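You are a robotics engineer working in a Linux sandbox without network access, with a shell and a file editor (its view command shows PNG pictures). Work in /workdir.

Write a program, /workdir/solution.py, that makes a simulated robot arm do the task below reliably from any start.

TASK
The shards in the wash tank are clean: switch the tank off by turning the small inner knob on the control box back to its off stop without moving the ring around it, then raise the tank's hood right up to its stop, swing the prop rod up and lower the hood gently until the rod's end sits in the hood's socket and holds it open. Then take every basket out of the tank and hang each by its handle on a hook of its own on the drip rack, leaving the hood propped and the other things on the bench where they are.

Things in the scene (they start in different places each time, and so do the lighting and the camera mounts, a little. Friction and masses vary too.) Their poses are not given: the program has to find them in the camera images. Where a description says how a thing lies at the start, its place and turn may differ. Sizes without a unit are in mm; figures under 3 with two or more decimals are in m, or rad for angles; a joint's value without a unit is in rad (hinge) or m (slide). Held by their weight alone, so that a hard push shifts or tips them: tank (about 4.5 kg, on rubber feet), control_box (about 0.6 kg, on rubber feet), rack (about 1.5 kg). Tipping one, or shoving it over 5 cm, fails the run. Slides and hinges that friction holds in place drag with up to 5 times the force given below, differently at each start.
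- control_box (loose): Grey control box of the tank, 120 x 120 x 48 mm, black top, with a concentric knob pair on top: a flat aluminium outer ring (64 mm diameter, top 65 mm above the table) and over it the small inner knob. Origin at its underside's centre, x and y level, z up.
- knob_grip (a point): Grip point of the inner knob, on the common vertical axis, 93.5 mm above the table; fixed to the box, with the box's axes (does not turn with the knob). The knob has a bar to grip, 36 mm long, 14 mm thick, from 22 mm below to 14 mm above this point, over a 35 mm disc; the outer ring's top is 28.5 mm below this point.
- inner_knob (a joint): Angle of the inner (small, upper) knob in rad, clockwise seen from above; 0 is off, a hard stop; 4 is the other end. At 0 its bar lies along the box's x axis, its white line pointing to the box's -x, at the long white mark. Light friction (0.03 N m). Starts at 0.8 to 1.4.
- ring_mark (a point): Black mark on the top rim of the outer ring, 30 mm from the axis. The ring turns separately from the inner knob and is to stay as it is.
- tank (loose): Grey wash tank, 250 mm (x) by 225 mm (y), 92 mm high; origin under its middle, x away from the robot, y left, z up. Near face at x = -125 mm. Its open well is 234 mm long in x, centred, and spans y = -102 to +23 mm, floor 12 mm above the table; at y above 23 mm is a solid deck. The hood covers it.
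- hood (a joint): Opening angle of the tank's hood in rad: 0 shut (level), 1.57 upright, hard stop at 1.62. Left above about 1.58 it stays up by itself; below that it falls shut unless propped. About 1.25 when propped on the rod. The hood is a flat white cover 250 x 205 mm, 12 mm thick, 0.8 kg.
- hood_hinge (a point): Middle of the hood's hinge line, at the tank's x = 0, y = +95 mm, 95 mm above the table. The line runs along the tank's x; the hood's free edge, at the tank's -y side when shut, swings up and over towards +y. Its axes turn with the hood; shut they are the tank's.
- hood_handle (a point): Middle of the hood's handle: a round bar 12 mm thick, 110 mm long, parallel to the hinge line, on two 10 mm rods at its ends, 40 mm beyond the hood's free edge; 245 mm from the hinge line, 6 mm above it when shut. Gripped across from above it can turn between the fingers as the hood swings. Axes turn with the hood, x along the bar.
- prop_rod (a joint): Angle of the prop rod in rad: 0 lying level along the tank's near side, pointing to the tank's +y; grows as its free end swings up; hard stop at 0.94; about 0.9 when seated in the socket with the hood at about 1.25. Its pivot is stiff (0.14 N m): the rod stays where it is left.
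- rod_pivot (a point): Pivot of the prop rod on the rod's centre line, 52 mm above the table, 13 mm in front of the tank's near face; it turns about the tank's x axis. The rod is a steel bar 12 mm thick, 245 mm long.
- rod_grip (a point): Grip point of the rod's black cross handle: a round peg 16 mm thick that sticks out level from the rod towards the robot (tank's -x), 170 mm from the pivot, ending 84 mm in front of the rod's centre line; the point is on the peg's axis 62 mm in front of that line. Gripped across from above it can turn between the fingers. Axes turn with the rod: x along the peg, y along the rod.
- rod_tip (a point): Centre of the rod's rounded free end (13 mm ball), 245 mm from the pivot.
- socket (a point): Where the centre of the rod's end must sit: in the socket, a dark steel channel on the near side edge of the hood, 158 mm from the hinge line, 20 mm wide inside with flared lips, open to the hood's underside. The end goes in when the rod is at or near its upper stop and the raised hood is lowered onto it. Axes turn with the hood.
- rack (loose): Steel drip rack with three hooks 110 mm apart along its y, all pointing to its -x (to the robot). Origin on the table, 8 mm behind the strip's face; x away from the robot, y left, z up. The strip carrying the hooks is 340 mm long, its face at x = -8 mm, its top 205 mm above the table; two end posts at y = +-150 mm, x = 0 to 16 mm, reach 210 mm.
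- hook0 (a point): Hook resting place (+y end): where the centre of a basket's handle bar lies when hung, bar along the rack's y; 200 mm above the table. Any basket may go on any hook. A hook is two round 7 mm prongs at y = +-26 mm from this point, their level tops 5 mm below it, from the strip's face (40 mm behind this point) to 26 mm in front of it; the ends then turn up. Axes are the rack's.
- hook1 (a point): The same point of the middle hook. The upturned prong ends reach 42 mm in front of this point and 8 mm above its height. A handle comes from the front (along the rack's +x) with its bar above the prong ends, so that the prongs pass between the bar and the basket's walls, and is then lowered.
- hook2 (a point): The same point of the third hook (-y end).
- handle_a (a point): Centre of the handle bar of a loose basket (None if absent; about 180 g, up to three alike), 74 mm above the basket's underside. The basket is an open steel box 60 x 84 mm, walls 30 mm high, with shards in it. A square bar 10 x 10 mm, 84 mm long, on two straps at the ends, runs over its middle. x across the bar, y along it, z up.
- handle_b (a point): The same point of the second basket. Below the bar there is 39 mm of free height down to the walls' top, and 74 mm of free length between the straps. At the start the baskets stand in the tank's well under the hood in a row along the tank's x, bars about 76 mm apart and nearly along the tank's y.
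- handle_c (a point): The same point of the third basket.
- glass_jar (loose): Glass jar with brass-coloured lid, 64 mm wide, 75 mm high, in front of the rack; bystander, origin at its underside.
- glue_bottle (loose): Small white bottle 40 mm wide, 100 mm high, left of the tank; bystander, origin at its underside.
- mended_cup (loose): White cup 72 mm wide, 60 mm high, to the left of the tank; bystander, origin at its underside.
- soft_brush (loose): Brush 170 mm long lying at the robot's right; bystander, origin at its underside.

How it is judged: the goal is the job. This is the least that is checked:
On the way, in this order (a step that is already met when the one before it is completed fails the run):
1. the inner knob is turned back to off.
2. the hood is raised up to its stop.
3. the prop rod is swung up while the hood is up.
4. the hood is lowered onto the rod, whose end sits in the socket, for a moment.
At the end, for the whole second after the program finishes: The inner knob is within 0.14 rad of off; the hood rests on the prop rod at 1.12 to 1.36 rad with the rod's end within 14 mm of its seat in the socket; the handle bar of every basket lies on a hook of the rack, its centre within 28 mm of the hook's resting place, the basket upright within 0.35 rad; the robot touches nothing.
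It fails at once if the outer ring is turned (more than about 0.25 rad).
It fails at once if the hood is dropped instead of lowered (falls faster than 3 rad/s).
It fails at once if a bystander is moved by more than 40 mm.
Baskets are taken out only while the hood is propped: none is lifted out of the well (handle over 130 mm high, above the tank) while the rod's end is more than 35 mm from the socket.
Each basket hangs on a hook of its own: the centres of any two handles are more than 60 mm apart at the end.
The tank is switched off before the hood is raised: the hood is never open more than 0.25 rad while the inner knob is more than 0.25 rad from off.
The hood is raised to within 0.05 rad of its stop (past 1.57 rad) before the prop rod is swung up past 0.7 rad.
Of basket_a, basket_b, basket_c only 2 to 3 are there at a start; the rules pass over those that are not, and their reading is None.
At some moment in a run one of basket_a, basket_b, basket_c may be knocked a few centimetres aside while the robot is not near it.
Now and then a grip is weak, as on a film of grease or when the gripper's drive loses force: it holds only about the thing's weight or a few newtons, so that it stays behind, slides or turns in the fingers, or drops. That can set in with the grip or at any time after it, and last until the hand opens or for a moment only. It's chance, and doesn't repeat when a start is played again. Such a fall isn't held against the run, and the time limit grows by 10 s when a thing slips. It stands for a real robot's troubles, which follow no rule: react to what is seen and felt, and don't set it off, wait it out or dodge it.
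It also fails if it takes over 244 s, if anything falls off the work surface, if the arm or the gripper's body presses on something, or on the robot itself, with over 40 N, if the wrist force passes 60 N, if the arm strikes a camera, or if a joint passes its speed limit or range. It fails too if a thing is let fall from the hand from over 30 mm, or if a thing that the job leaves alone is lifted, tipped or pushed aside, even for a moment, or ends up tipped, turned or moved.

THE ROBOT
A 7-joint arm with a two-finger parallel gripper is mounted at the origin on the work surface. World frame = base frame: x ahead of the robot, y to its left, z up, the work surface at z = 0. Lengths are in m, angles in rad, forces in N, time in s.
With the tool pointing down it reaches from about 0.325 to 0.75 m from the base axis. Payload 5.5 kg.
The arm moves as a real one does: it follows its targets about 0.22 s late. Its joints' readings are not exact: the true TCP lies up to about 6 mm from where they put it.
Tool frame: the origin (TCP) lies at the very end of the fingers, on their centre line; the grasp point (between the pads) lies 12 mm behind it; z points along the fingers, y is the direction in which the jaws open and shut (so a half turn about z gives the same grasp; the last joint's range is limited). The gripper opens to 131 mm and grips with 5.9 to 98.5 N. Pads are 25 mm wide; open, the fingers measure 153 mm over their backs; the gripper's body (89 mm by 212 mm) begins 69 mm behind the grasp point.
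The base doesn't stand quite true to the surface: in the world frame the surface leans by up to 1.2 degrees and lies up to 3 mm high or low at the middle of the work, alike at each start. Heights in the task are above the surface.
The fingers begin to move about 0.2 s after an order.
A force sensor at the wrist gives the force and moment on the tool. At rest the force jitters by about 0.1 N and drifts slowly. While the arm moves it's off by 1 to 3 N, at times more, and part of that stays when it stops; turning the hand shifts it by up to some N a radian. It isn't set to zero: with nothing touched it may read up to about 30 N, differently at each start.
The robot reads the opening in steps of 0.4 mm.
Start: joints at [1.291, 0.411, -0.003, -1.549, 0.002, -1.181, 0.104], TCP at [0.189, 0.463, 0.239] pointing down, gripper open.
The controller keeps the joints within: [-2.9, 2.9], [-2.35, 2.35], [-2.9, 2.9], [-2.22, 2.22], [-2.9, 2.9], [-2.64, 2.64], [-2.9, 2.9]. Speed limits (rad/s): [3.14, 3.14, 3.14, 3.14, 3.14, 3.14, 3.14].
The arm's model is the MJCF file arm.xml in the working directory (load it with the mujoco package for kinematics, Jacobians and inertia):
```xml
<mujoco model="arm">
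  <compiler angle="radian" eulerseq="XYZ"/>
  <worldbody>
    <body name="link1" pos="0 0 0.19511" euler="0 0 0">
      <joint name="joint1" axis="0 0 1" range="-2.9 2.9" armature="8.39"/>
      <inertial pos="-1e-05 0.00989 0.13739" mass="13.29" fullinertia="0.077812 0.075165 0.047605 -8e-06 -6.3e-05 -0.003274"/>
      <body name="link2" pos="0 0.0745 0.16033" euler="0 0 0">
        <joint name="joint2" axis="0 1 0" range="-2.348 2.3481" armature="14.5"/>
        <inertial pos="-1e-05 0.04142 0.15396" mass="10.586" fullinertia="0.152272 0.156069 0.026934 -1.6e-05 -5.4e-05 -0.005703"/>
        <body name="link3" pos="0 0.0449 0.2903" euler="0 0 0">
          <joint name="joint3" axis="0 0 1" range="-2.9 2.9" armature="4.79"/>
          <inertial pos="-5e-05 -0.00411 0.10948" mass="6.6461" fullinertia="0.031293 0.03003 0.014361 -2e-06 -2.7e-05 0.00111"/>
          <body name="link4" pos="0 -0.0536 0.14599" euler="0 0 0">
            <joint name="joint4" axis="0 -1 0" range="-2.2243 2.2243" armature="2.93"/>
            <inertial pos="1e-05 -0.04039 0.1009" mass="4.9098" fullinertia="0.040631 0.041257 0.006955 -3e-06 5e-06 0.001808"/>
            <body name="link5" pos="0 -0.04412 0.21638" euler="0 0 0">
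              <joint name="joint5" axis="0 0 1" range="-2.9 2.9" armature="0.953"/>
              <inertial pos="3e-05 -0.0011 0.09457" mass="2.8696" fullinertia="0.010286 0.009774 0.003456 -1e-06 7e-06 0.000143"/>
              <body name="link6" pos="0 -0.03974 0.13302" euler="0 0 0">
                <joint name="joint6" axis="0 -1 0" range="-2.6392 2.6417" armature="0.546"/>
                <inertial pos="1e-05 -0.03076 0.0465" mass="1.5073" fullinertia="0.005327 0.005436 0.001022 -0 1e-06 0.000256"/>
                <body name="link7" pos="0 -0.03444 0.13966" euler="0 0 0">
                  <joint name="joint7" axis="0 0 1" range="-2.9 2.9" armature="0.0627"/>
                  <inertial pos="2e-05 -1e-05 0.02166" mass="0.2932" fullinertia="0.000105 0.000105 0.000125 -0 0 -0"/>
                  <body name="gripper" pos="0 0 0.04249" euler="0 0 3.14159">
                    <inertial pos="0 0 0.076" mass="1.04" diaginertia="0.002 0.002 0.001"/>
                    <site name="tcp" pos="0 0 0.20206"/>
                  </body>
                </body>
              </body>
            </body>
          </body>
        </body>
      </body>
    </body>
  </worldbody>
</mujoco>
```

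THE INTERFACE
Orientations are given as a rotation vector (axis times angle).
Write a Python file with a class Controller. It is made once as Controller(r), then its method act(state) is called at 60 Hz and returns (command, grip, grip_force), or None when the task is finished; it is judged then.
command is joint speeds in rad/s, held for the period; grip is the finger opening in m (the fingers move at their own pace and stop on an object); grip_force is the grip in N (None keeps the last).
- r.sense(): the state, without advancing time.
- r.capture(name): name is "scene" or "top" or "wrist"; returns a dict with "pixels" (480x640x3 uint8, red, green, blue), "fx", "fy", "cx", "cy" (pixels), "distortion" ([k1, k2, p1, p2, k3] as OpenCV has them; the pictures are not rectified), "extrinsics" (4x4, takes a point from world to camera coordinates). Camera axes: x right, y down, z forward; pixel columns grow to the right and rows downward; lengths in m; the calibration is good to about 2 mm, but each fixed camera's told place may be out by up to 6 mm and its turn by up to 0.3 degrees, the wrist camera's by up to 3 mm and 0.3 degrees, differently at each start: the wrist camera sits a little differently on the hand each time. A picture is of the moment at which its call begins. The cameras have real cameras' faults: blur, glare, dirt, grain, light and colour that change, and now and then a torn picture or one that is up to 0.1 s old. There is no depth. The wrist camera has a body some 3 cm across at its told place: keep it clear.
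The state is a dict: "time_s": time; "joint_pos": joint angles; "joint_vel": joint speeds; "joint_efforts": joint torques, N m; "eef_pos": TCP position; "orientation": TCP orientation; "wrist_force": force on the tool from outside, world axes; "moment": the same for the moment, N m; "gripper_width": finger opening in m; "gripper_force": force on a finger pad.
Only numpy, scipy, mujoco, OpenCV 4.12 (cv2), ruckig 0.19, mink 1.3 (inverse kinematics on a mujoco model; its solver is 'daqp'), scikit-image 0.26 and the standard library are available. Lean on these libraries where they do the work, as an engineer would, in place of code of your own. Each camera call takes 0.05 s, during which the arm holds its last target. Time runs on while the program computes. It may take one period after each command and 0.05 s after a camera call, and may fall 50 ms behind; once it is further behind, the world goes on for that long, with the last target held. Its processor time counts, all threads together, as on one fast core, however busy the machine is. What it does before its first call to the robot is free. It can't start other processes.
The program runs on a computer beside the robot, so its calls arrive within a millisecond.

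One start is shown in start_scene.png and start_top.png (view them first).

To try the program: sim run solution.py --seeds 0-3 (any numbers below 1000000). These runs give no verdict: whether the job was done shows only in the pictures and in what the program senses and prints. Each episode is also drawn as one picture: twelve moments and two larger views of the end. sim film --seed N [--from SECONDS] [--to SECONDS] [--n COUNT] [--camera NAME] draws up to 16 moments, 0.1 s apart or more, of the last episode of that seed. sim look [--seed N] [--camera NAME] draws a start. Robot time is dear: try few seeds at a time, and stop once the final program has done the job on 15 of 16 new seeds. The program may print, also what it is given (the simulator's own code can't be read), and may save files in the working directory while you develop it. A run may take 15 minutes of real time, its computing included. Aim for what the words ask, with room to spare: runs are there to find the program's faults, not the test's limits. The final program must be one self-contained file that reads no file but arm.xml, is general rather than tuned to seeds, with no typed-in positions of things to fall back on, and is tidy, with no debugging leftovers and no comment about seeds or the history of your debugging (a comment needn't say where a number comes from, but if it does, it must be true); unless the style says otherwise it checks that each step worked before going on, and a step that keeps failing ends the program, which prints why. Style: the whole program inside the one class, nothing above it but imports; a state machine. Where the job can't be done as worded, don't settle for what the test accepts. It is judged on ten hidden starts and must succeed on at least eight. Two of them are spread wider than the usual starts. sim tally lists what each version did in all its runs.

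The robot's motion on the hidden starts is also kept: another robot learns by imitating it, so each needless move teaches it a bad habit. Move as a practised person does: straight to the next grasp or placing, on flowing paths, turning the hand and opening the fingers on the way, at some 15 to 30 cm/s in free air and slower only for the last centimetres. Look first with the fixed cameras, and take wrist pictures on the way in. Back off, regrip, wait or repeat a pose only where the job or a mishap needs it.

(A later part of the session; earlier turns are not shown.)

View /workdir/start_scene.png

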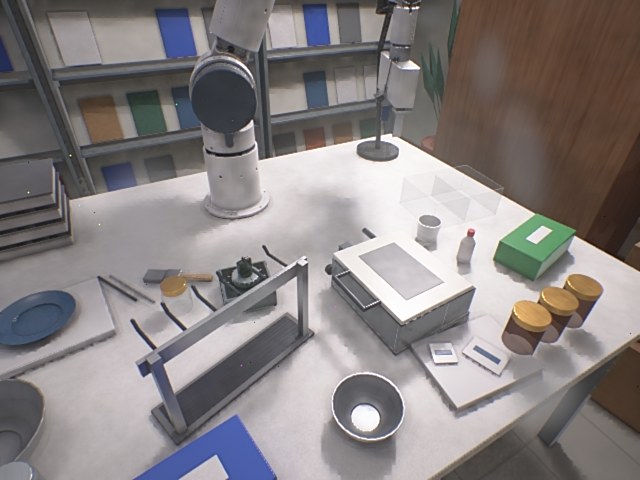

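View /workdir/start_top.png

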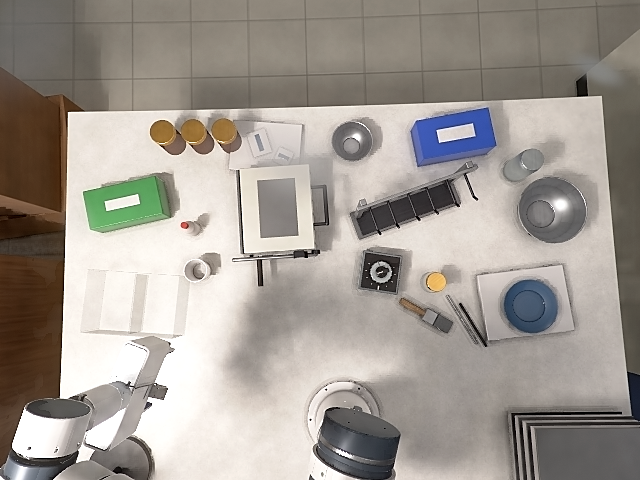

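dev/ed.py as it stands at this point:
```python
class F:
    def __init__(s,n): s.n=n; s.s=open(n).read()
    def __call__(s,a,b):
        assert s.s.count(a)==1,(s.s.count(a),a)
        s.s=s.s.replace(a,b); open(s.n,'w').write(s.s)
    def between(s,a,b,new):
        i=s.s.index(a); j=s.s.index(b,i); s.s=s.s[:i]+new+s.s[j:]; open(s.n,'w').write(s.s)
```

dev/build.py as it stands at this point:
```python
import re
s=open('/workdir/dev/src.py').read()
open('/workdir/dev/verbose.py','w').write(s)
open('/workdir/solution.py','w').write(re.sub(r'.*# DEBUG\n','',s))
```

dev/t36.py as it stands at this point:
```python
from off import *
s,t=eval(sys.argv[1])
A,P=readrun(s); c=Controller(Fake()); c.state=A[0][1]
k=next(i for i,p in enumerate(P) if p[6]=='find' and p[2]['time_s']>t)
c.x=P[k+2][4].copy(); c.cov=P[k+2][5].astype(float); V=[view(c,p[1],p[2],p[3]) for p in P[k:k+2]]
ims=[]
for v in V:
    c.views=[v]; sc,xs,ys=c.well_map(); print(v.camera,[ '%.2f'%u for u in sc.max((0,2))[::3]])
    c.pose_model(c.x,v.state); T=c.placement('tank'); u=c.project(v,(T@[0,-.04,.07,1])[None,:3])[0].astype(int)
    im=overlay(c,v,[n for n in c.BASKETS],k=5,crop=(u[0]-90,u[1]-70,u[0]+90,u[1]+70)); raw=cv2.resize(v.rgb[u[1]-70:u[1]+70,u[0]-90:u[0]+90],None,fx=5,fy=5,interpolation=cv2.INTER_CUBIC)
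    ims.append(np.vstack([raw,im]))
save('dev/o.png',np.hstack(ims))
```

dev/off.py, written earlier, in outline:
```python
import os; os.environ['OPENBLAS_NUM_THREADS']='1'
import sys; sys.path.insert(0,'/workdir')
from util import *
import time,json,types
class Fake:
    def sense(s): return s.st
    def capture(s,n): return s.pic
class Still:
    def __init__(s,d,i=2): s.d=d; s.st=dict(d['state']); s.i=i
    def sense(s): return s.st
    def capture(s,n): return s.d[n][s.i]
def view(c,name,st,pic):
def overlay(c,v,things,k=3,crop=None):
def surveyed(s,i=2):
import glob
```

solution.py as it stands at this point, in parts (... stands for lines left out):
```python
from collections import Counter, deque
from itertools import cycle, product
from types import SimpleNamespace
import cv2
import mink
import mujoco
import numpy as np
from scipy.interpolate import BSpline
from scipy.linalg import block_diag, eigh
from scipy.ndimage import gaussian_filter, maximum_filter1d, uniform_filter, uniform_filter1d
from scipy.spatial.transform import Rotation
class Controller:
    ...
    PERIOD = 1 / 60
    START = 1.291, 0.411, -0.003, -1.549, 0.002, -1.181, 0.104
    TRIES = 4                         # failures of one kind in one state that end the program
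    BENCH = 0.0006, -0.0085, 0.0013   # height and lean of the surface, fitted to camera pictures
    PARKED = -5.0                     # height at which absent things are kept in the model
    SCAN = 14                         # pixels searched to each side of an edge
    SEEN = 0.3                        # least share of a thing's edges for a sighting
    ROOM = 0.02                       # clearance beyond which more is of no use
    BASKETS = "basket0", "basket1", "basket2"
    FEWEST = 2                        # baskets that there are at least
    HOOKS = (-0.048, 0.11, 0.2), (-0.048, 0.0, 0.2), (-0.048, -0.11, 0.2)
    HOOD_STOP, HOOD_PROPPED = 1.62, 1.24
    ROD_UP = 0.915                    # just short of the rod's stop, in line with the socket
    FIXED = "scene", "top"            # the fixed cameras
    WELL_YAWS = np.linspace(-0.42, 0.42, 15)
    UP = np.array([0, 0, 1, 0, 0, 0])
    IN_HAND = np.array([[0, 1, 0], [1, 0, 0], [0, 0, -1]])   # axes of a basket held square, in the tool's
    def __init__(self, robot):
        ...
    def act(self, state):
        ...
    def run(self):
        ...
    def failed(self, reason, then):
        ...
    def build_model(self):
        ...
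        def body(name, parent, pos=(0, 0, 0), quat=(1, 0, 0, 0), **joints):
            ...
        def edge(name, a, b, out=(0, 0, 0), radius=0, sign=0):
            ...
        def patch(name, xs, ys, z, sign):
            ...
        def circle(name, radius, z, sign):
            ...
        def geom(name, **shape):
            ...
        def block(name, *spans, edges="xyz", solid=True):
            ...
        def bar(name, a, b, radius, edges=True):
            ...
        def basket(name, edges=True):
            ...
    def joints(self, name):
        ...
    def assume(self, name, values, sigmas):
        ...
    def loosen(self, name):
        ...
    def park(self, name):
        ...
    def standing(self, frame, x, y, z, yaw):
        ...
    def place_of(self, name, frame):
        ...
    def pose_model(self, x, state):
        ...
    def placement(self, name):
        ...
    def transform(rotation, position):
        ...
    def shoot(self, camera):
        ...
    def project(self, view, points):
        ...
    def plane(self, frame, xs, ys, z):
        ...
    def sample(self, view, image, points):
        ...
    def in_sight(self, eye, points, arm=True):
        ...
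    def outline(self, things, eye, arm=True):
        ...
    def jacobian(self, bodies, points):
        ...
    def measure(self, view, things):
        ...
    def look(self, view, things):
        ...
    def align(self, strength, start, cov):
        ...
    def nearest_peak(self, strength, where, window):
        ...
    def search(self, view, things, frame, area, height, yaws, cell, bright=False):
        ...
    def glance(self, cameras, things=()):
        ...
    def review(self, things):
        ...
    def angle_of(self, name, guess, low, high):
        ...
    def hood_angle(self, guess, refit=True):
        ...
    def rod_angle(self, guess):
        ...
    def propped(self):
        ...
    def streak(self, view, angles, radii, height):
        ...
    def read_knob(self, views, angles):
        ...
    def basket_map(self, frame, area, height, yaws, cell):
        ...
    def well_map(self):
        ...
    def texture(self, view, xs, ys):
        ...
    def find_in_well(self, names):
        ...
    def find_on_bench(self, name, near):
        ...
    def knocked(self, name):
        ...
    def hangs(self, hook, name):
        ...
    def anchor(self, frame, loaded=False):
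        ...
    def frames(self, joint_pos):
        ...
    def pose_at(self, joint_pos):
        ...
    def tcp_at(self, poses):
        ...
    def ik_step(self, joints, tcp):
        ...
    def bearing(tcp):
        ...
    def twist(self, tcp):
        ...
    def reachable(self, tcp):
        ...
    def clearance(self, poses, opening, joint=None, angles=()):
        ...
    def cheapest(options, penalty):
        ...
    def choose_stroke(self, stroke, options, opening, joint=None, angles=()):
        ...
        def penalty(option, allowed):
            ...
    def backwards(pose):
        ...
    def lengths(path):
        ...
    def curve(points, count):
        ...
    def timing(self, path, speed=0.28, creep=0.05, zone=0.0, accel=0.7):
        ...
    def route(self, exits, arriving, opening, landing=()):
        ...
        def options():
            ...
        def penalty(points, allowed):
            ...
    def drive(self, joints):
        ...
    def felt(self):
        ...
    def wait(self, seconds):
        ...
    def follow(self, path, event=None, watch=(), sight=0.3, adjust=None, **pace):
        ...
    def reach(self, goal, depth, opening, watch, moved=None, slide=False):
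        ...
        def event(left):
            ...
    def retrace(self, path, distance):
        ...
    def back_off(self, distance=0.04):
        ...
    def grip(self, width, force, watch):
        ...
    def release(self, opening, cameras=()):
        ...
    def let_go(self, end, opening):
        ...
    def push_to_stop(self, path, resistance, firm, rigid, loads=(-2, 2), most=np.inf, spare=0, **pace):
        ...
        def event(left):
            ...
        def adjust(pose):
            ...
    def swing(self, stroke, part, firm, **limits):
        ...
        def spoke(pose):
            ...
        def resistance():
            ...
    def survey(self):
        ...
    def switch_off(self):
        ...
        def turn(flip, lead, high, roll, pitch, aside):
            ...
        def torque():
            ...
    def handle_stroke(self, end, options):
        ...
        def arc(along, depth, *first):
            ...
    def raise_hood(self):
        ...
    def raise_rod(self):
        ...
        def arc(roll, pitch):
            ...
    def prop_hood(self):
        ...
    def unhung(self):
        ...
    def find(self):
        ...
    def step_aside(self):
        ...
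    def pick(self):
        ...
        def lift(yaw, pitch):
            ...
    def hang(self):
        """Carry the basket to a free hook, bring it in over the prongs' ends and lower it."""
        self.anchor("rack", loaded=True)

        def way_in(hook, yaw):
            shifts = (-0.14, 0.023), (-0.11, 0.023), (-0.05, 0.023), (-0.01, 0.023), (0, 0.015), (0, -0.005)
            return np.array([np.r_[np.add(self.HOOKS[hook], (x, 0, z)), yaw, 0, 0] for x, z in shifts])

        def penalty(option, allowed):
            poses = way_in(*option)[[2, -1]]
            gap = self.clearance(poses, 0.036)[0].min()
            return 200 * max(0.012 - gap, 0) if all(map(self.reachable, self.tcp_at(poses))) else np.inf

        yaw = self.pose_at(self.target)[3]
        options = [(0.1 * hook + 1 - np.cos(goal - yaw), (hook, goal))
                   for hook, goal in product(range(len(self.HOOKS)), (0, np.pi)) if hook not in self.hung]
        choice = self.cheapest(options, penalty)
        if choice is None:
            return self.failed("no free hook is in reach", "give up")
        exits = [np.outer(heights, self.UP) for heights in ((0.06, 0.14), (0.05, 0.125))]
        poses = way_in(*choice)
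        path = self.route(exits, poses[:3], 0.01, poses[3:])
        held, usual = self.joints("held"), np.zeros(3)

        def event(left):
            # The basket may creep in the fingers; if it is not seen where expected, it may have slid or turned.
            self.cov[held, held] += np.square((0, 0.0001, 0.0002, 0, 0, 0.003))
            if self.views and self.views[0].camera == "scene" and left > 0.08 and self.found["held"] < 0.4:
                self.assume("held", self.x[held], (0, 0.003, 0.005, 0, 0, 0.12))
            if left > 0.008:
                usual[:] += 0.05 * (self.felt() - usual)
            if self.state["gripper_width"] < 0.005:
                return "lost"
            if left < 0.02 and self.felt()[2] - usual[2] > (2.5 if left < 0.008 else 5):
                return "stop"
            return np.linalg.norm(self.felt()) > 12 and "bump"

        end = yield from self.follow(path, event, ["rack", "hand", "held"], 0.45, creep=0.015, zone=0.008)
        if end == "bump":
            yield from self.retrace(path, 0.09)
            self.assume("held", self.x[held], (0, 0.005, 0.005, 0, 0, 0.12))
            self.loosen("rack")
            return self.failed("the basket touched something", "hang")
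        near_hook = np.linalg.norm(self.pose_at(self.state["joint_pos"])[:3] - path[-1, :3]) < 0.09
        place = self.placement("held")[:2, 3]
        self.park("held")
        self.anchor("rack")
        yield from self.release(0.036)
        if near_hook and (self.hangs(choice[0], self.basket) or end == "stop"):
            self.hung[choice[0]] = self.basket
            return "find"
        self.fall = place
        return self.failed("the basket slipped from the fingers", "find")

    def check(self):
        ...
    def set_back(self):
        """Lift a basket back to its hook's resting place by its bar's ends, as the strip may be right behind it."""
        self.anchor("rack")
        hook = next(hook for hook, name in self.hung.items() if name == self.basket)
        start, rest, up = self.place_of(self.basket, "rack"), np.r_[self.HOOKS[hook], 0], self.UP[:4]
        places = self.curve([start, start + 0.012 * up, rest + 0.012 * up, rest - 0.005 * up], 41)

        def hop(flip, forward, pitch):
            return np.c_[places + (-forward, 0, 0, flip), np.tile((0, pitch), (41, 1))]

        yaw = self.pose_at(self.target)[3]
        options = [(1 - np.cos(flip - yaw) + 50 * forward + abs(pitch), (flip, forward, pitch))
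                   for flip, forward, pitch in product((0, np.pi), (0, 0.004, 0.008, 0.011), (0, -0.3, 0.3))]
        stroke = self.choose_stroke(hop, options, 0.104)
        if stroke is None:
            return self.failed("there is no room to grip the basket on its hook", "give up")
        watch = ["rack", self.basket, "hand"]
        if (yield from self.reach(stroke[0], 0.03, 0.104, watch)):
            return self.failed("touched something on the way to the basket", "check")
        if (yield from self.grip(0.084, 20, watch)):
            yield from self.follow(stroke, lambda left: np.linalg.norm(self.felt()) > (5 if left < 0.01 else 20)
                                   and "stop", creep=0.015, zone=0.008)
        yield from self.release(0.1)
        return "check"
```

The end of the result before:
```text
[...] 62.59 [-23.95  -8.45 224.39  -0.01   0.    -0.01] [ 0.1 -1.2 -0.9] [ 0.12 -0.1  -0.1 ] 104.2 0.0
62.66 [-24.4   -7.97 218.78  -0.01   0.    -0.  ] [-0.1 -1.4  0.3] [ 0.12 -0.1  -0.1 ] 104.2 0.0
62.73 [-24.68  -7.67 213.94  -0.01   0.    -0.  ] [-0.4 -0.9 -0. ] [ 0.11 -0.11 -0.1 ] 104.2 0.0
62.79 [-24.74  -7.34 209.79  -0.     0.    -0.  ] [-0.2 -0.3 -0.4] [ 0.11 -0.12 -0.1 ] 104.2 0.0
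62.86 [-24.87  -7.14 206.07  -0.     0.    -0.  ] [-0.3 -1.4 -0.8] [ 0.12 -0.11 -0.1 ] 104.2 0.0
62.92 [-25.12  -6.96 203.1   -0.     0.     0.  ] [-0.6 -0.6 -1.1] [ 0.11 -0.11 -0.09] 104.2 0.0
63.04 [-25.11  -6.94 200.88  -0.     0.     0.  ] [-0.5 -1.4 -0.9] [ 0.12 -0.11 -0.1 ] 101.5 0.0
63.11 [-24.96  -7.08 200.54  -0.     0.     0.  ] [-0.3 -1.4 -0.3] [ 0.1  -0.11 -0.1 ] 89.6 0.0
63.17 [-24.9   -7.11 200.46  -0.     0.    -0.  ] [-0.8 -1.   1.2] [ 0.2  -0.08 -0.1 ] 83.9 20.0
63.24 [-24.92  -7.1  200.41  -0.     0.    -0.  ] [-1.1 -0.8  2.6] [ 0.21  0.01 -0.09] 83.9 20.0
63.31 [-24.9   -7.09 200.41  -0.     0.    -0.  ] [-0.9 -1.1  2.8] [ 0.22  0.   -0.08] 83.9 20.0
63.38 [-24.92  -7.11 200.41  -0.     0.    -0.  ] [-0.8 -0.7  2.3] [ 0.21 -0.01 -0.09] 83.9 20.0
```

```bash
cd /workdir/dev && grep -n " s, " log.txt; python - <<'E'
from ed import F
f=F('src.py')
f('''            yield from self.follow(stroke, lambda left: np.linalg.norm(self.felt()) > (5 if left < 0.01 else 20)
                                   and "stop", creep=0.015, zone=0.008)
''','''            yield from self.follow(stroke, touched, creep=0.015, zone=0.008)
''')
f('''        yaw = self.pose_at(self.target)[3]
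        options = [(1 - np.cos(flip - yaw)''','''        def touched(left):
            return np.linalg.norm(self.felt()) > (5 if left < 0.01 else 20) and "stop"

        yaw = self.pose_at(self.target)[3]
        options = [(1 - np.cos(flip - yaw)''')
E
cd ..; python dev/build.py; awk 'length>120' solution.py | wc -l; python - <<'E'
import ast,re
s=open('/workdir/solution.py').read(); t=ast.parse(s)
print([type(n).__name__ for n in t.body])
for n in ast.walk(t):
    if isinstance(n,ast.FunctionDef) and len(re.findall(r'\b'+n.name+r'\b',s))<2: print('unused',n.name)
    if isinstance(n,(ast.Import,ast.ImportFrom)):
        for a in n.names:
            if len(re.findall(r'\b'+(a.asname or a.name)+r'\b',s))<2: print('unused import',a.name)
for k in re.findall(r'^    ([A-Z_, ]+) =',s,re.M):
    for w in k.split(', '):
        if 'self.'+w not in s: print('unused const',w)
print(re.findall(r'print\(.*',s), 'seed' in s.lower())
E
sed -n '/    def let_go/,$p' solution.py
```

```text
1:seed 315: ran (67.36 s, 1.54 s of it while the program computed)
15:    36.0 s, hang: the basket slipped from the fingers
36:    60.7 s, check: a basket has been knocked along its hook
0
['ImportFrom', 'ImportFrom', 'ImportFrom', 'Import', 'Import', 'Import', 'Import', 'ImportFrom', 'ImportFrom', 'ImportFrom', 'ImportFrom', 'ClassDef']
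unused __init__
unused act
['print("The job is done." if self.step == "done" else "Stopped: the job is not done.")', 'print(f"{self.state[\'time_s\']:.1f} s, {self.step}: {reason}")'] False
    def let_go(self, end, opening):
        """Release a hinged part and take pictures of it; after a mishap, only when the hand is clear."""
        yield from self.release(opening, self.FIXED)
        if end in ("lost", "bump"):
            yield from self.back_off()
            self.glance(self.FIXED)

    def push_to_stop(self, path, resistance, firm, rigid, loads=(-2, 2), most=np.inf, spare=0, **pace):
        """Move what is gripped until resistance() grows by firm in the last zone of the path.

        It also stops once that passes most, or the arm, which lags, is within spare of the path's end.
        The thing cannot move in the direction rigid(pose): the hand shifts along its fingers to keep
        the load that way within loads.
        Returns "stop"; "lost" if the fingers close or are forced open; "bump"; or None at the path's end.
        """
        width, drag, give = self.state["gripper_width"], 0, 0

        def event(left):
            nonlocal drag
            resisting, near = resistance(), left < pace["zone"]
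            if not near:
                drag += 0.12 * (resisting - drag)
            if not 0.007 < self.state["gripper_width"] < width + 0.004:
                return "lost"
            arrived = np.linalg.norm(self.pose_at(self.state["joint_pos"])[:3] - path[-1, :3]) < spare
            if arrived or resisting > most or (near and resisting > drag + firm):
                return "stop"
            return np.linalg.norm(self.felt()) > 40 and "bump"

        def adjust(pose):
            nonlocal give
            load, back = self.felt() @ rigid(pose), self.backwards(pose)
            give += 0.001 * self.PERIOD * (load - np.clip(load, *loads)) * (rigid(pose) @ back[:3])
            give = np.clip(give, -0.006, 0.007)
            return pose + give * back

        return (yield from self.follow(path, event, adjust=adjust, **pace))

    def swing(self, stroke, part, firm, **limits):
        """Carry the gripped bar of a hinged part along its arc, or until it meets a stop."""
        def spoke(pose):
            vector = (pose[:3] - self.model.body(part).pos) * (0, 1, 1)
            return vector / np.linalg.norm(vector)

        def resistance():
            return sense * np.cross(self.felt(), spoke(self.pose_at(self.state["joint_pos"])))[0]

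        sense = np.sign(np.cross(spoke(stroke[0]), spoke(stroke[-1]))[0])
        return (yield from self.push_to_stop(stroke, resistance, firm, spoke, creep=0.018, accel=0.35, **limits))

    # ------------------------------------------------------------------ states

    def survey(self):
        """Find the tank, the control box and the rack with the fixed cameras."""
        wrist, scene, top = map(self.shoot, ("wrist", "scene", "top"))
        self.eyes = ["scene", "wrist"] if wrist else ["scene"]
        for things, turn in ((["tank", "hood", "rod"], 60), (["box"], 45), (["rack"], 60)):
            yaws = np.radians(np.arange(-turn, turn + 1, 3))
            scores, xs, ys = self.search(top, things, "bench", ((0.3, 0.8), (-0.55, 0.55)), 0, yaws, 0.004)
            k, i, j = np.unravel_index(scores.argmax(), scores.shape)
            self.assume(things[0], (xs[i], ys[j], yaws[k]), (0.005, 0.005, 0.03))
        self.assume("knob", -1.1, 0.2)
        tops = [top, self.shoot("top")]
        found = Counter()
        for view in filter(None, (top, scene, wrist, tops[1], self.shoot("scene"))):
            found |= Counter(self.look(view, ["hood", "rack", "tank", "rod", "box", "hand"]))
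        if min(found["hood"], found["rack"], found["box"]) < 0.45:
            yield from self.wait(0.3)
            return self.failed("the tank, the control box or the rack is not found", "survey")

        # The box is square: its white marks tell which way it faces.
        yaw, on = self.index["box.rz"], np.arange(-1.7, -0.5, 0.02)
        facings = self.x[yaw] + np.pi / 2 * np.array([0, -1, 1, 2])
        clarity = []
        for facing in facings:
            self.x[yaw] = facing
            clarity.append(self.read_knob(tops, on))
        self.x[yaw] = facings[np.argmax(clarity)]
        self.read_knob(tops, on)
        return "switch off"

    def switch_off(self):
        """Turn the inner knob back to its stop, pressing down so that the light box stays put."""
        self.anchor("box")
        start = self.x[self.index["knob.rz"]]

        def turn(flip, lead, high, roll, pitch, aside):
            """The stroke runs past off: the stop is found by feel."""
            angles = np.linspace(start + lead, 0.2 + lead / 2, 41)
            return np.c_[aside * np.cos(angles), aside * np.sin(angles), np.full(41, 0.095 + high),
                         angles + flip, np.tile((roll, pitch), (41, 1))]

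        # To keep clear of the rack the hand may lean (rolled pads take only the bar's top)
        # and start with its jaws already turned a little ahead of the bar.
        holds = [(0, 0), (0.006, 0), *product([0.012], np.arange(-3, 4) / 10), (0.015, -0.38), (0.015, 0.38)]
        leads = (0, 0.25) if start < -0.5 else (0,)
        options = [(0.3 * flip + 2 * lead + 25 * high + 4 * abs(roll) + 3 * abs(pitch) + 40 * abs(aside),
                    (flip, lead, high, roll, pitch, aside))
                   for flip, lead, (high, roll), pitch, aside
                   in product((0, np.pi), leads, holds, np.arange(-0.4, 0.21, 0.1), (0, -0.008))]
        stroke = self.choose_stroke(turn, options, 0.044, "knob.rz", np.linspace(start, 0, 41))
        if stroke is None:
            return self.failed("there is no room to turn the knob", "give up")
        if (yield from self.reach(stroke[0], 0.04, 0.044, ["box", "hand", "rack"])):
            return self.failed("touched something on the way to the knob", "switch off")
        if not (yield from self.grip(0.016, 12, ["box", "hand", "rack"])):
            yield from self.release(0.044)
            return self.failed("missed the knob", "switch off")
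        yield from self.follow(np.linspace(stroke[0], stroke[0] - 0.006 * self.UP, 10),
                               lambda left: self.felt()[2] > 4, speed=0.01)
        stroke[:, 2] = self.pose_at(self.target)[2]

        def torque():
            """Moment against the turn, moved from the sensor to the knob's axis."""
            lever = Rotation.from_rotvec(self.state["orientation"]).apply((0, 0, 0.205))
            return np.cross(lever, self.state["wrist_force"] - self.tare)[2] - self.state["moment"][2]

        first, past = torque(), stroke[-1, 3] % np.pi
        end = yield from self.push_to_stop(stroke, lambda: torque() - first, 0.12, lambda pose: self.UP[:3],
                                           loads=(7, 25), creep=0.03, zone=0.17 * (past - 0.03),
                                           speed=0.18 / (1 + 2 * np.hypot(*stroke[0, 4:])))
        # A bar that lags the pads holds them apart.
        lag = max(self.state["gripper_width"] - 0.0145 - 0.012 * abs(stroke[0, 4]), 0) / 0.025
        yield from self.release(0.036, ["scene", "scene"])
        # The box may have given way, so the hand's turn is taken from where the box is seen now.
        self.assume("box", self.x[self.joints("box")], (0.004, 0.004, 0.08))
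        self.assume("knob", 0, 0.02)
        seen = self.review(["box"])["box"]
        self.anchor("box")
        angle = (self.pose_at(self.state["joint_pos"])[3] + np.pi / 2) % np.pi - np.pi / 2 - lag
        self.assume("knob", min(angle, 0), 0.02)
        if angle < -0.06 or (end != "stop" and seen < 0.5):
            return self.failed("the knob is not at its stop", "switch off")
        return "raise hood"

    def handle_stroke(self, end, options):
        """Poses that carry the hood's handle to the angle end.

        An option is the grip's place along the bar, its depth, and the first yaw, roll and pitch;
        as the hood rises the hand straightens, and the bar rolls towards the fingers' ends.
        """
        angles = np.linspace(-self.x[self.index["hood.rx"]], end, 41)
        blend = np.clip((angles[:, None] - angles[0]) / 1.2, 0, 1)
        bar = Rotation.from_euler("x", -angles[:, None]).apply((0, -0.245, 0.006)) + self.model.body("hood").pos
        highest = bar[np.argmax(angles)]
        last = next((pitch for pitch in (-0.1, -0.25)
                     if self.reachable(self.tcp_at(np.r_[highest, 0, 0, pitch][None])[0])), -0.45)

        def arc(along, depth, *first):
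            turns = (1 - blend) * first + blend * (0, 0, last)
            beyond = ((1 - blend) * depth + blend * 0.005) * (0, 0, -1)
            return np.c_[bar + (along, 0, 0) + Rotation.from_euler("ZXY", turns).apply(beyond), turns]

        priced = [(5 * abs(along) + 30 * (0.008 - depth) + 2 * abs(yaw) + abs(roll) + abs(pitch - last),
                   (along, depth, yaw, roll, pitch)) for along, depth, yaw, roll, pitch in options]
        return self.choose_stroke(arc, priced, 0.036, "hood.rx", -angles)

    def raise_hood(self):
        """Lift the hood by its handle right up to its stop."""
        self.anchor("tank")
        options = product((0, -0.03, 0.03), (0.008, 0.001), (0, -0.25, 0.25), (0, -0.2, -0.35, -0.5),
                          (0.4, 0.15, -0.1, -0.25, -0.45))
        stroke = self.handle_stroke(self.HOOD_STOP + 0.045, options)
        if stroke is None:
            return self.failed("there is no room to grip the hood's handle", "give up")
        if (yield from self.reach(stroke[0], 0.03, 0.036, ["hood", "tank", "hand", "rack"])):
            return self.failed("touched something on the way to the handle", "raise hood")
        end = "lost"
        if (yield from self.grip(0.012, 10, ["hood", "tank", "hand"])):
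            end = yield from self.swing(stroke, "hood", 3, speed=0.2, zone=0.012)
        yield from self.let_go(end, 0.036)
        angle = self.hood_angle(self.HOOD_STOP)
        return "raise rod" if angle > 1.59 else self.failed("the hood is not at its stop", "raise hood")

    def raise_rod(self):
        """Swing the prop rod up until its end is in line with the socket."""
        self.anchor("tank")
        start = self.x[self.index["rod.rx"]]
        if start > self.ROD_UP - 0.035:
            return "prop hood"
        # The stroke has 0.07 rad to spare. A rod that has fallen short once is taken a little further.
        angles = np.linspace(start, self.ROD_UP + 0.07 + 0.015 * (start > 0.7), 41)
        peg = Rotation.from_euler("x", angles[:, None]).apply((-0.064, 0.17, 0)) + self.model.body("rod").pos

        def arc(roll, pitch):
            poses = np.c_[peg, np.tile((0, roll, pitch), (len(peg), 1))]
            return poses - 0.009 * self.backwards(poses[0])

        options = [(abs(roll) + abs(pitch), (roll, pitch))
                   for roll, pitch in product((0, 0.15, 0.3, 0.45), (0.1, 0, -0.1, -0.2, -0.3))]
        stroke = self.choose_stroke(arc, options, 0.046, "rod.rx", angles)
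        if stroke is None:
            return self.failed("there is no room to grip the rod", "give up")
        if (yield from self.reach(stroke[0], 0.03, 0.046, ["rod", "hood", "tank", "hand"], slide=True)):
            return self.failed("touched something on the way to the rod", "raise rod")
        self.glance(["scene"])
        if self.hood_angle(self.HOOD_STOP, refit=False) < 1.58:
            return self.failed("the hood did not stay up", "raise hood")
        end = "lost"
        if (yield from self.grip(0.016, 12, ["rod", "tank", "hand"])):
            end = yield from self.swing(stroke, "rod", 8, most=12, spare=0.07 * 0.17, speed=0.17, zone=0.009)
        yield from self.let_go(end, 0.042)
        hood, angle = self.hood_angle(self.HOOD_STOP), self.rod_angle(self.ROD_UP)
        if hood < 1.58:
            return self.failed("the hood did not stay up", "raise hood")
        return "prop hood" if angle > self.ROD_UP - 0.035 else self.failed("the rod is not up", "raise rod")

    def prop_hood(self):
        """Lower the hood until the rod's end sits in its socket."""
        self.anchor("tank")
        options = [(0, 0.008, 0, 0, pitch) for pitch in (-0.1, -0.25, -0.45)]
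        stroke = self.handle_stroke(self.HOOD_PROPPED - 0.05, options)
        if stroke is None:
            return self.failed("the hood's handle is out of reach", "give up")
        if (yield from self.reach(stroke[0], 0.025, 0.04, ["hood", "tank", "hand"])):
            return self.failed("touched something on the way to the handle", "prop hood")
        end = "lost"
        if (yield from self.grip(0.012, 10, ["hood", "tank", "hand"])):
            end = yield from self.swing(stroke, "hood", 4, speed=0.09, zone=0.013)
        if end in (None, "bump") and not self.propped():
            return self.failed("the rod does not take the hood", "raise hood")
        yield from self.release(0.04)
        if end == "lost":
            yield from self.back_off()
        return "find"

    def unhung(self):
        """Names for baskets that are not on a hook."""
        return [name for name in self.BASKETS if name not in self.hung.values()]

    def find(self):
        """Make sure that the hood is propped, and choose the next basket: a fallen one, or one in the well."""
        yield np.zeros(7)
        if not self.propped():
            upright = -self.x[self.index["hood.rx"]] > 1.58
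            return self.failed("the hood does not rest on the rod", "raise rod" if upright else "raise hood")
        names = self.unhung()
        for name in names:
            self.park(name)
        self.in_well = self.find_in_well(names)
        known = len(self.hung) + len(self.in_well)
        if self.fall is not None and known < self.count:
            self.basket = names[-1]
            if self.find_on_bench(self.basket, self.fall):
                return "pick"
            return self.failed("a basket that fell is not seen standing upright", "step aside")
        if not self.in_well and self.basket in names:
            self.basket = None
            return self.failed("the basket being fetched is no longer seen", "step aside")
        self.count = max(known, self.FEWEST)
        if not self.in_well:
            return "check"
        self.basket = self.in_well[0]
        return "pick"

    def step_aside(self):
        """Swing the arm out of the top camera's view of what is under it."""
        self.anchor("bench")
        here = self.pose_at(self.target)
        bearing = np.arctan2(here[1], here[0])
        turn = -0.55 if bearing > -0.75 else 1.0
        goal = np.array([0.45 * np.cos(bearing + turn), 0.45 * np.sin(bearing + turn), 0.33, here[3] + turn, 0, 0])
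        exits = [np.outer((0.01, 0.045), self.backwards(here))]
        yield from self.follow(self.route(exits, [goal, goal], self.opening), creep=0.2)
        yield from self.wait(0.3)
        return "find"

    def pick(self):
        """Grip the handle of the chosen basket."""
        name = self.basket
        self.anchor(name)

        def lift(yaw, pitch):
            """A leaning hand grips a little to its own side, so that its fingers centre between the prongs."""
            poses = np.linspace((0, 0, 0, yaw, 0, pitch), (0, 0, 0.1, yaw, 0, pitch), 21)
            back = self.backwards(poses[0])
            return poses - 0.003 * back + (0, 0.01 * back[1], 0, 0, 0, 0)

        options = [(abs(pitch) + 0.6 * (yaw > 0), (yaw, pitch))
                   for yaw, pitch in product((-np.pi / 2, np.pi / 2), np.arange(-16, 17) * 0.05)]
        stroke = self.choose_stroke(lift, options, 0.036)
        if stroke is None:
            return self.failed("there is no room to grip the basket", "find")
        watch = ["tank", name, "hand"]
        trouble = yield from self.reach(stroke[0], 0.03, 0.036, watch,
                                        lambda: name in self.in_well and self.knocked(name))
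        if trouble:
            return self.failed("the basket was moved" if trouble == "moved" else "touched something", "find")
        if not (yield from self.grip(0.01, 30, watch)):
            yield from self.release(0.036)
            yield from self.back_off()
            return self.failed("missed the basket's handle", "find")

        # The pads centre and square the bar; its place and turn between them are as last seen.
        self.pose_model(self.x, self.state)
        neutral = self.placement("hand") @ self.transform(self.IN_HAND, (0, 0, -0.012))
        local = np.linalg.inv(neutral) @ self.placement(name)
        self.assume("held", (0, *local[1:3, 3], 0, 0, np.arctan2(-local[1, 2], local[2, 2])),
                    (0, 0.003, 0.001, 0, 0, 0.01))
        self.park(name)
        self.fall = None
        return "hang"

    def hang(self):
        """Carry the basket to a free hook, bring it in over the prongs' ends and lower it."""
        self.anchor("rack", loaded=True)

        def way_in(hook, yaw):
            shifts = (-0.14, 0.023), (-0.11, 0.023), (-0.05, 0.023), (-0.01, 0.023), (0, 0.015), (0, -0.005)
            return np.array([np.r_[np.add(self.HOOKS[hook], (x, 0, z)), yaw, 0, 0] for x, z in shifts])

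        def penalty(option, allowed):
            poses = way_in(*option)[[2, -1]]
            gap = self.clearance(poses, 0.036)[0].min()
            return 200 * max(0.012 - gap, 0) if all(map(self.reachable, self.tcp_at(poses))) else np.inf

        yaw = self.pose_at(self.target)[3]
        options = [(0.1 * hook + 1 - np.cos(goal - yaw), (hook, goal))
                   for hook, goal in product(range(len(self.HOOKS)), (0, np.pi)) if hook not in self.hung]
        choice = self.cheapest(options, penalty)
        if choice is None:
            return self.failed("no free hook is in reach", "give up")
        exits = [np.outer(heights, self.UP) for heights in ((0.06, 0.14), (0.05, 0.125))]
        poses = way_in(*choice)
        path = self.route(exits, poses[:3], 0.01, poses[3:])
        held, usual = self.joints("held"), np.zeros(3)

        def event(left):
            # The basket may creep in the fingers; if it is not seen where expected, it may have slid or turned.
            self.cov[held, held] += np.square((0, 0.0001, 0.0002, 0, 0, 0.003))
            if self.views and self.views[0].camera == "scene" and left > 0.08 and self.found["held"] < 0.4:
                self.assume("held", self.x[held], (0, 0.003, 0.005, 0, 0, 0.12))
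            if left > 0.008:
                usual[:] += 0.05 * (self.felt() - usual)
            if self.state["gripper_width"] < 0.005:
                return "lost"
            if left < 0.02 and self.felt()[2] - usual[2] > (2.5 if left < 0.008 else 5):
                return "stop"
            return np.linalg.norm(self.felt()) > 12 and "bump"

        end = yield from self.follow(path, event, ["rack", "hand", "held"], 0.45, creep=0.015, zone=0.008)
        if end == "bump":
            yield from self.retrace(path, 0.09)
            self.assume("held", self.x[held], (0, 0.005, 0.005, 0, 0, 0.12))
            self.loosen("rack")
            return self.failed("the basket touched something", "hang")
        near_hook = np.linalg.norm(self.pose_at(self.state["joint_pos"])[:3] - path[-1, :3]) < 0.09
        place = self.placement("held")[:2, 3]
        self.park("held")
        self.anchor("rack")
        yield from self.release(0.036)
        if near_hook and (self.hangs(choice[0], self.basket) or end == "stop"):
            self.hung[choice[0]] = self.basket
            return "find"
        self.fall = place
        return self.failed("the basket slipped from the fingers", "find")

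    def check(self):
        """Draw the hand back, and look whether the well is empty and every basket still hangs."""
        self.anchor("rack")
        yield from self.back_off(0.06)
        self.glance(self.FIXED, ["rack"])
        if self.find_in_well(self.unhung()):
            return self.failed("a basket is still in the well", "find")
        for hook, name in self.hung.items():
            if not self.hangs(hook, name):
                self.fall = self.standing("rack", *self.HOOKS[hook], 0)[:2]
                del self.hung[hook]
                return self.failed("a basket is not on its hook", "find")
            if np.linalg.norm(self.place_of(name, "rack")[:3] - self.HOOKS[hook]) > 0.018:
                self.basket = name
                return self.failed("a basket has been knocked along its hook", "set back")
        if len(self.hung) < self.count:
            return self.failed("too few baskets were found in the well", "find")
        return "done"

    def set_back(self):
        """Lift a basket back to its hook's resting place by its bar's ends, as the strip may be right behind it."""
        self.anchor("rack")
        hook = next(hook for hook, name in self.hung.items() if name == self.basket)
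        start, rest, up = self.place_of(self.basket, "rack"), np.r_[self.HOOKS[hook], 0], self.UP[:4]
        places = self.curve([start, start + 0.012 * up, rest + 0.012 * up, rest - 0.005 * up], 41)

        def hop(flip, forward, pitch):
            return np.c_[places + (-forward, 0, 0, flip), np.tile((0, pitch), (41, 1))]

        def touched(left):
            return np.linalg.norm(self.felt()) > (5 if left < 0.01 else 20) and "stop"

        yaw = self.pose_at(self.target)[3]
        options = [(1 - np.cos(flip - yaw) + 50 * forward + abs(pitch), (flip, forward, pitch))
                   for flip, forward, pitch in product((0, np.pi), (0, 0.004, 0.008, 0.011), (0, -0.3, 0.3))]
        stroke = self.choose_stroke(hop, options, 0.104)
        if stroke is None:
            return self.failed("there is no room to grip the basket on its hook", "give up")
        watch = ["rack", self.basket, "hand"]
        if (yield from self.reach(stroke[0], 0.03, 0.104, watch)):
            return self.failed("touched something on the way to the basket", "check")
        if (yield from self.grip(0.084, 20, watch)):
            yield from self.follow(stroke, touched, creep=0.015, zone=0.008)
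        yield from self.release(0.1)
        return "check"
```

```bash
cd /workdir/dev && python t36.py "311,22" | cut -c1-150; cat > t44.py <<'E'
from off import *
A,P=readrun(311); c=Controller(Fake())
for p in P:
    if 22.8<p[2]['time_s']<26.6: c.x=p[4]; print('%.1f'%p[2]['time_s'],p[1],c.place_of('basket0','tank'),c.place_of('basket1','tank'))
for a in A[::3]:
    if 25.9<a[1]['time_s']<27.2: print('%.2f'%a[1]['time_s'],a[1]['wrist_force'].round(1),a[1]['gripper_width'])
E
python t44.py
```

View /workdir/dev/o.png

```text
scene ['0.12', '0.23', '0.28', '0.37', '0.22', '0.17', '0.13', '0.13', '0.18', '0.12', '0.14', '0.16', '0.25', '0.39', '0.44', '0.27', '0.21', '0.25',
top ['0.30', '0.28', '0.43', '0.20', '0.11', '0.14', '0.31', '0.18', '0.25', '0.12', '0.08', '0.15', '0.18', '0.30', '0.58', '0.33', '0.20', '0.07', '
22.9 scene [-0.6315 -0.1801 -5.     -0.2357] [-0.6315 -0.1801 -5.     -0.2357]
22.9 top [-0.6315 -0.1801 -5.     -0.2357] [-0.6315 -0.1801 -5.     -0.2357]
24.2 scene [-0.0729 -0.0396  0.086   0.3531] [-0.0049 -0.0252  0.086  -0.0158]
24.5 wrist [-0.0729 -0.0396  0.086   0.3531] [-0.0049 -0.0252  0.086  -0.0157]
24.8 scene [-0.0722 -0.0392  0.086   0.3475] [-0.0046 -0.0251  0.086  -0.0155]
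25.1 wrist [-0.0722 -0.0393  0.086   0.3475] [-0.0046 -0.0251  0.086  -0.0155]
25.4 scene [-0.0722 -0.0393  0.086   0.3479] [-0.0046 -0.0251  0.086  -0.0149]
26.0 scene [-0.0722 -0.0393  0.086   0.3479] [-0.0046 -0.0252  0.086  -0.0149]
25.95 [ 0.2 -4.2  0.2] 0.036002
26.00 [ 0.4 -4.7 -0. ] 0.036002
26.10 [ 0.3 -4.6 -0.2] 0.033320999999999996
26.15 [-0.5 -4.8  0.2] 0.024895
26.20 [ 0.3 -4.  -0.5] 0.014171
26.25 [-0.5 -5.3  1.4] 0.009958
26.57 [-1.4 -5.5  6.2] 0.009958
26.62 [-1.3 -5.7  6.4] 0.009958
26.68 [-1.3 -5.6  6.5] 0.009958
26.73 [-1.3 -5.4  6.1] 0.009958
26.77 [-1.2 -5.3  6.4] 0.009958
26.82 [ 2.5 -4.1  2.5] 0.009958
26.88 [-0.1 -4.4 -2.5] 0.009958
26.93 [ 3.7 -5.1 -4.8] 0.009958
26.98 [ 2.1 -4.7 -3.1] 0.009958
27.02 [ 1.6 -3.2 -1.8] 0.009958
27.07 [ 1.  -3.2 -2.8] 0.009958
27.12 [ 0.3 -3.2 -1.1] 0.009958
27.18 [ 1.2 -3.2 -1.9] 0.009958
```

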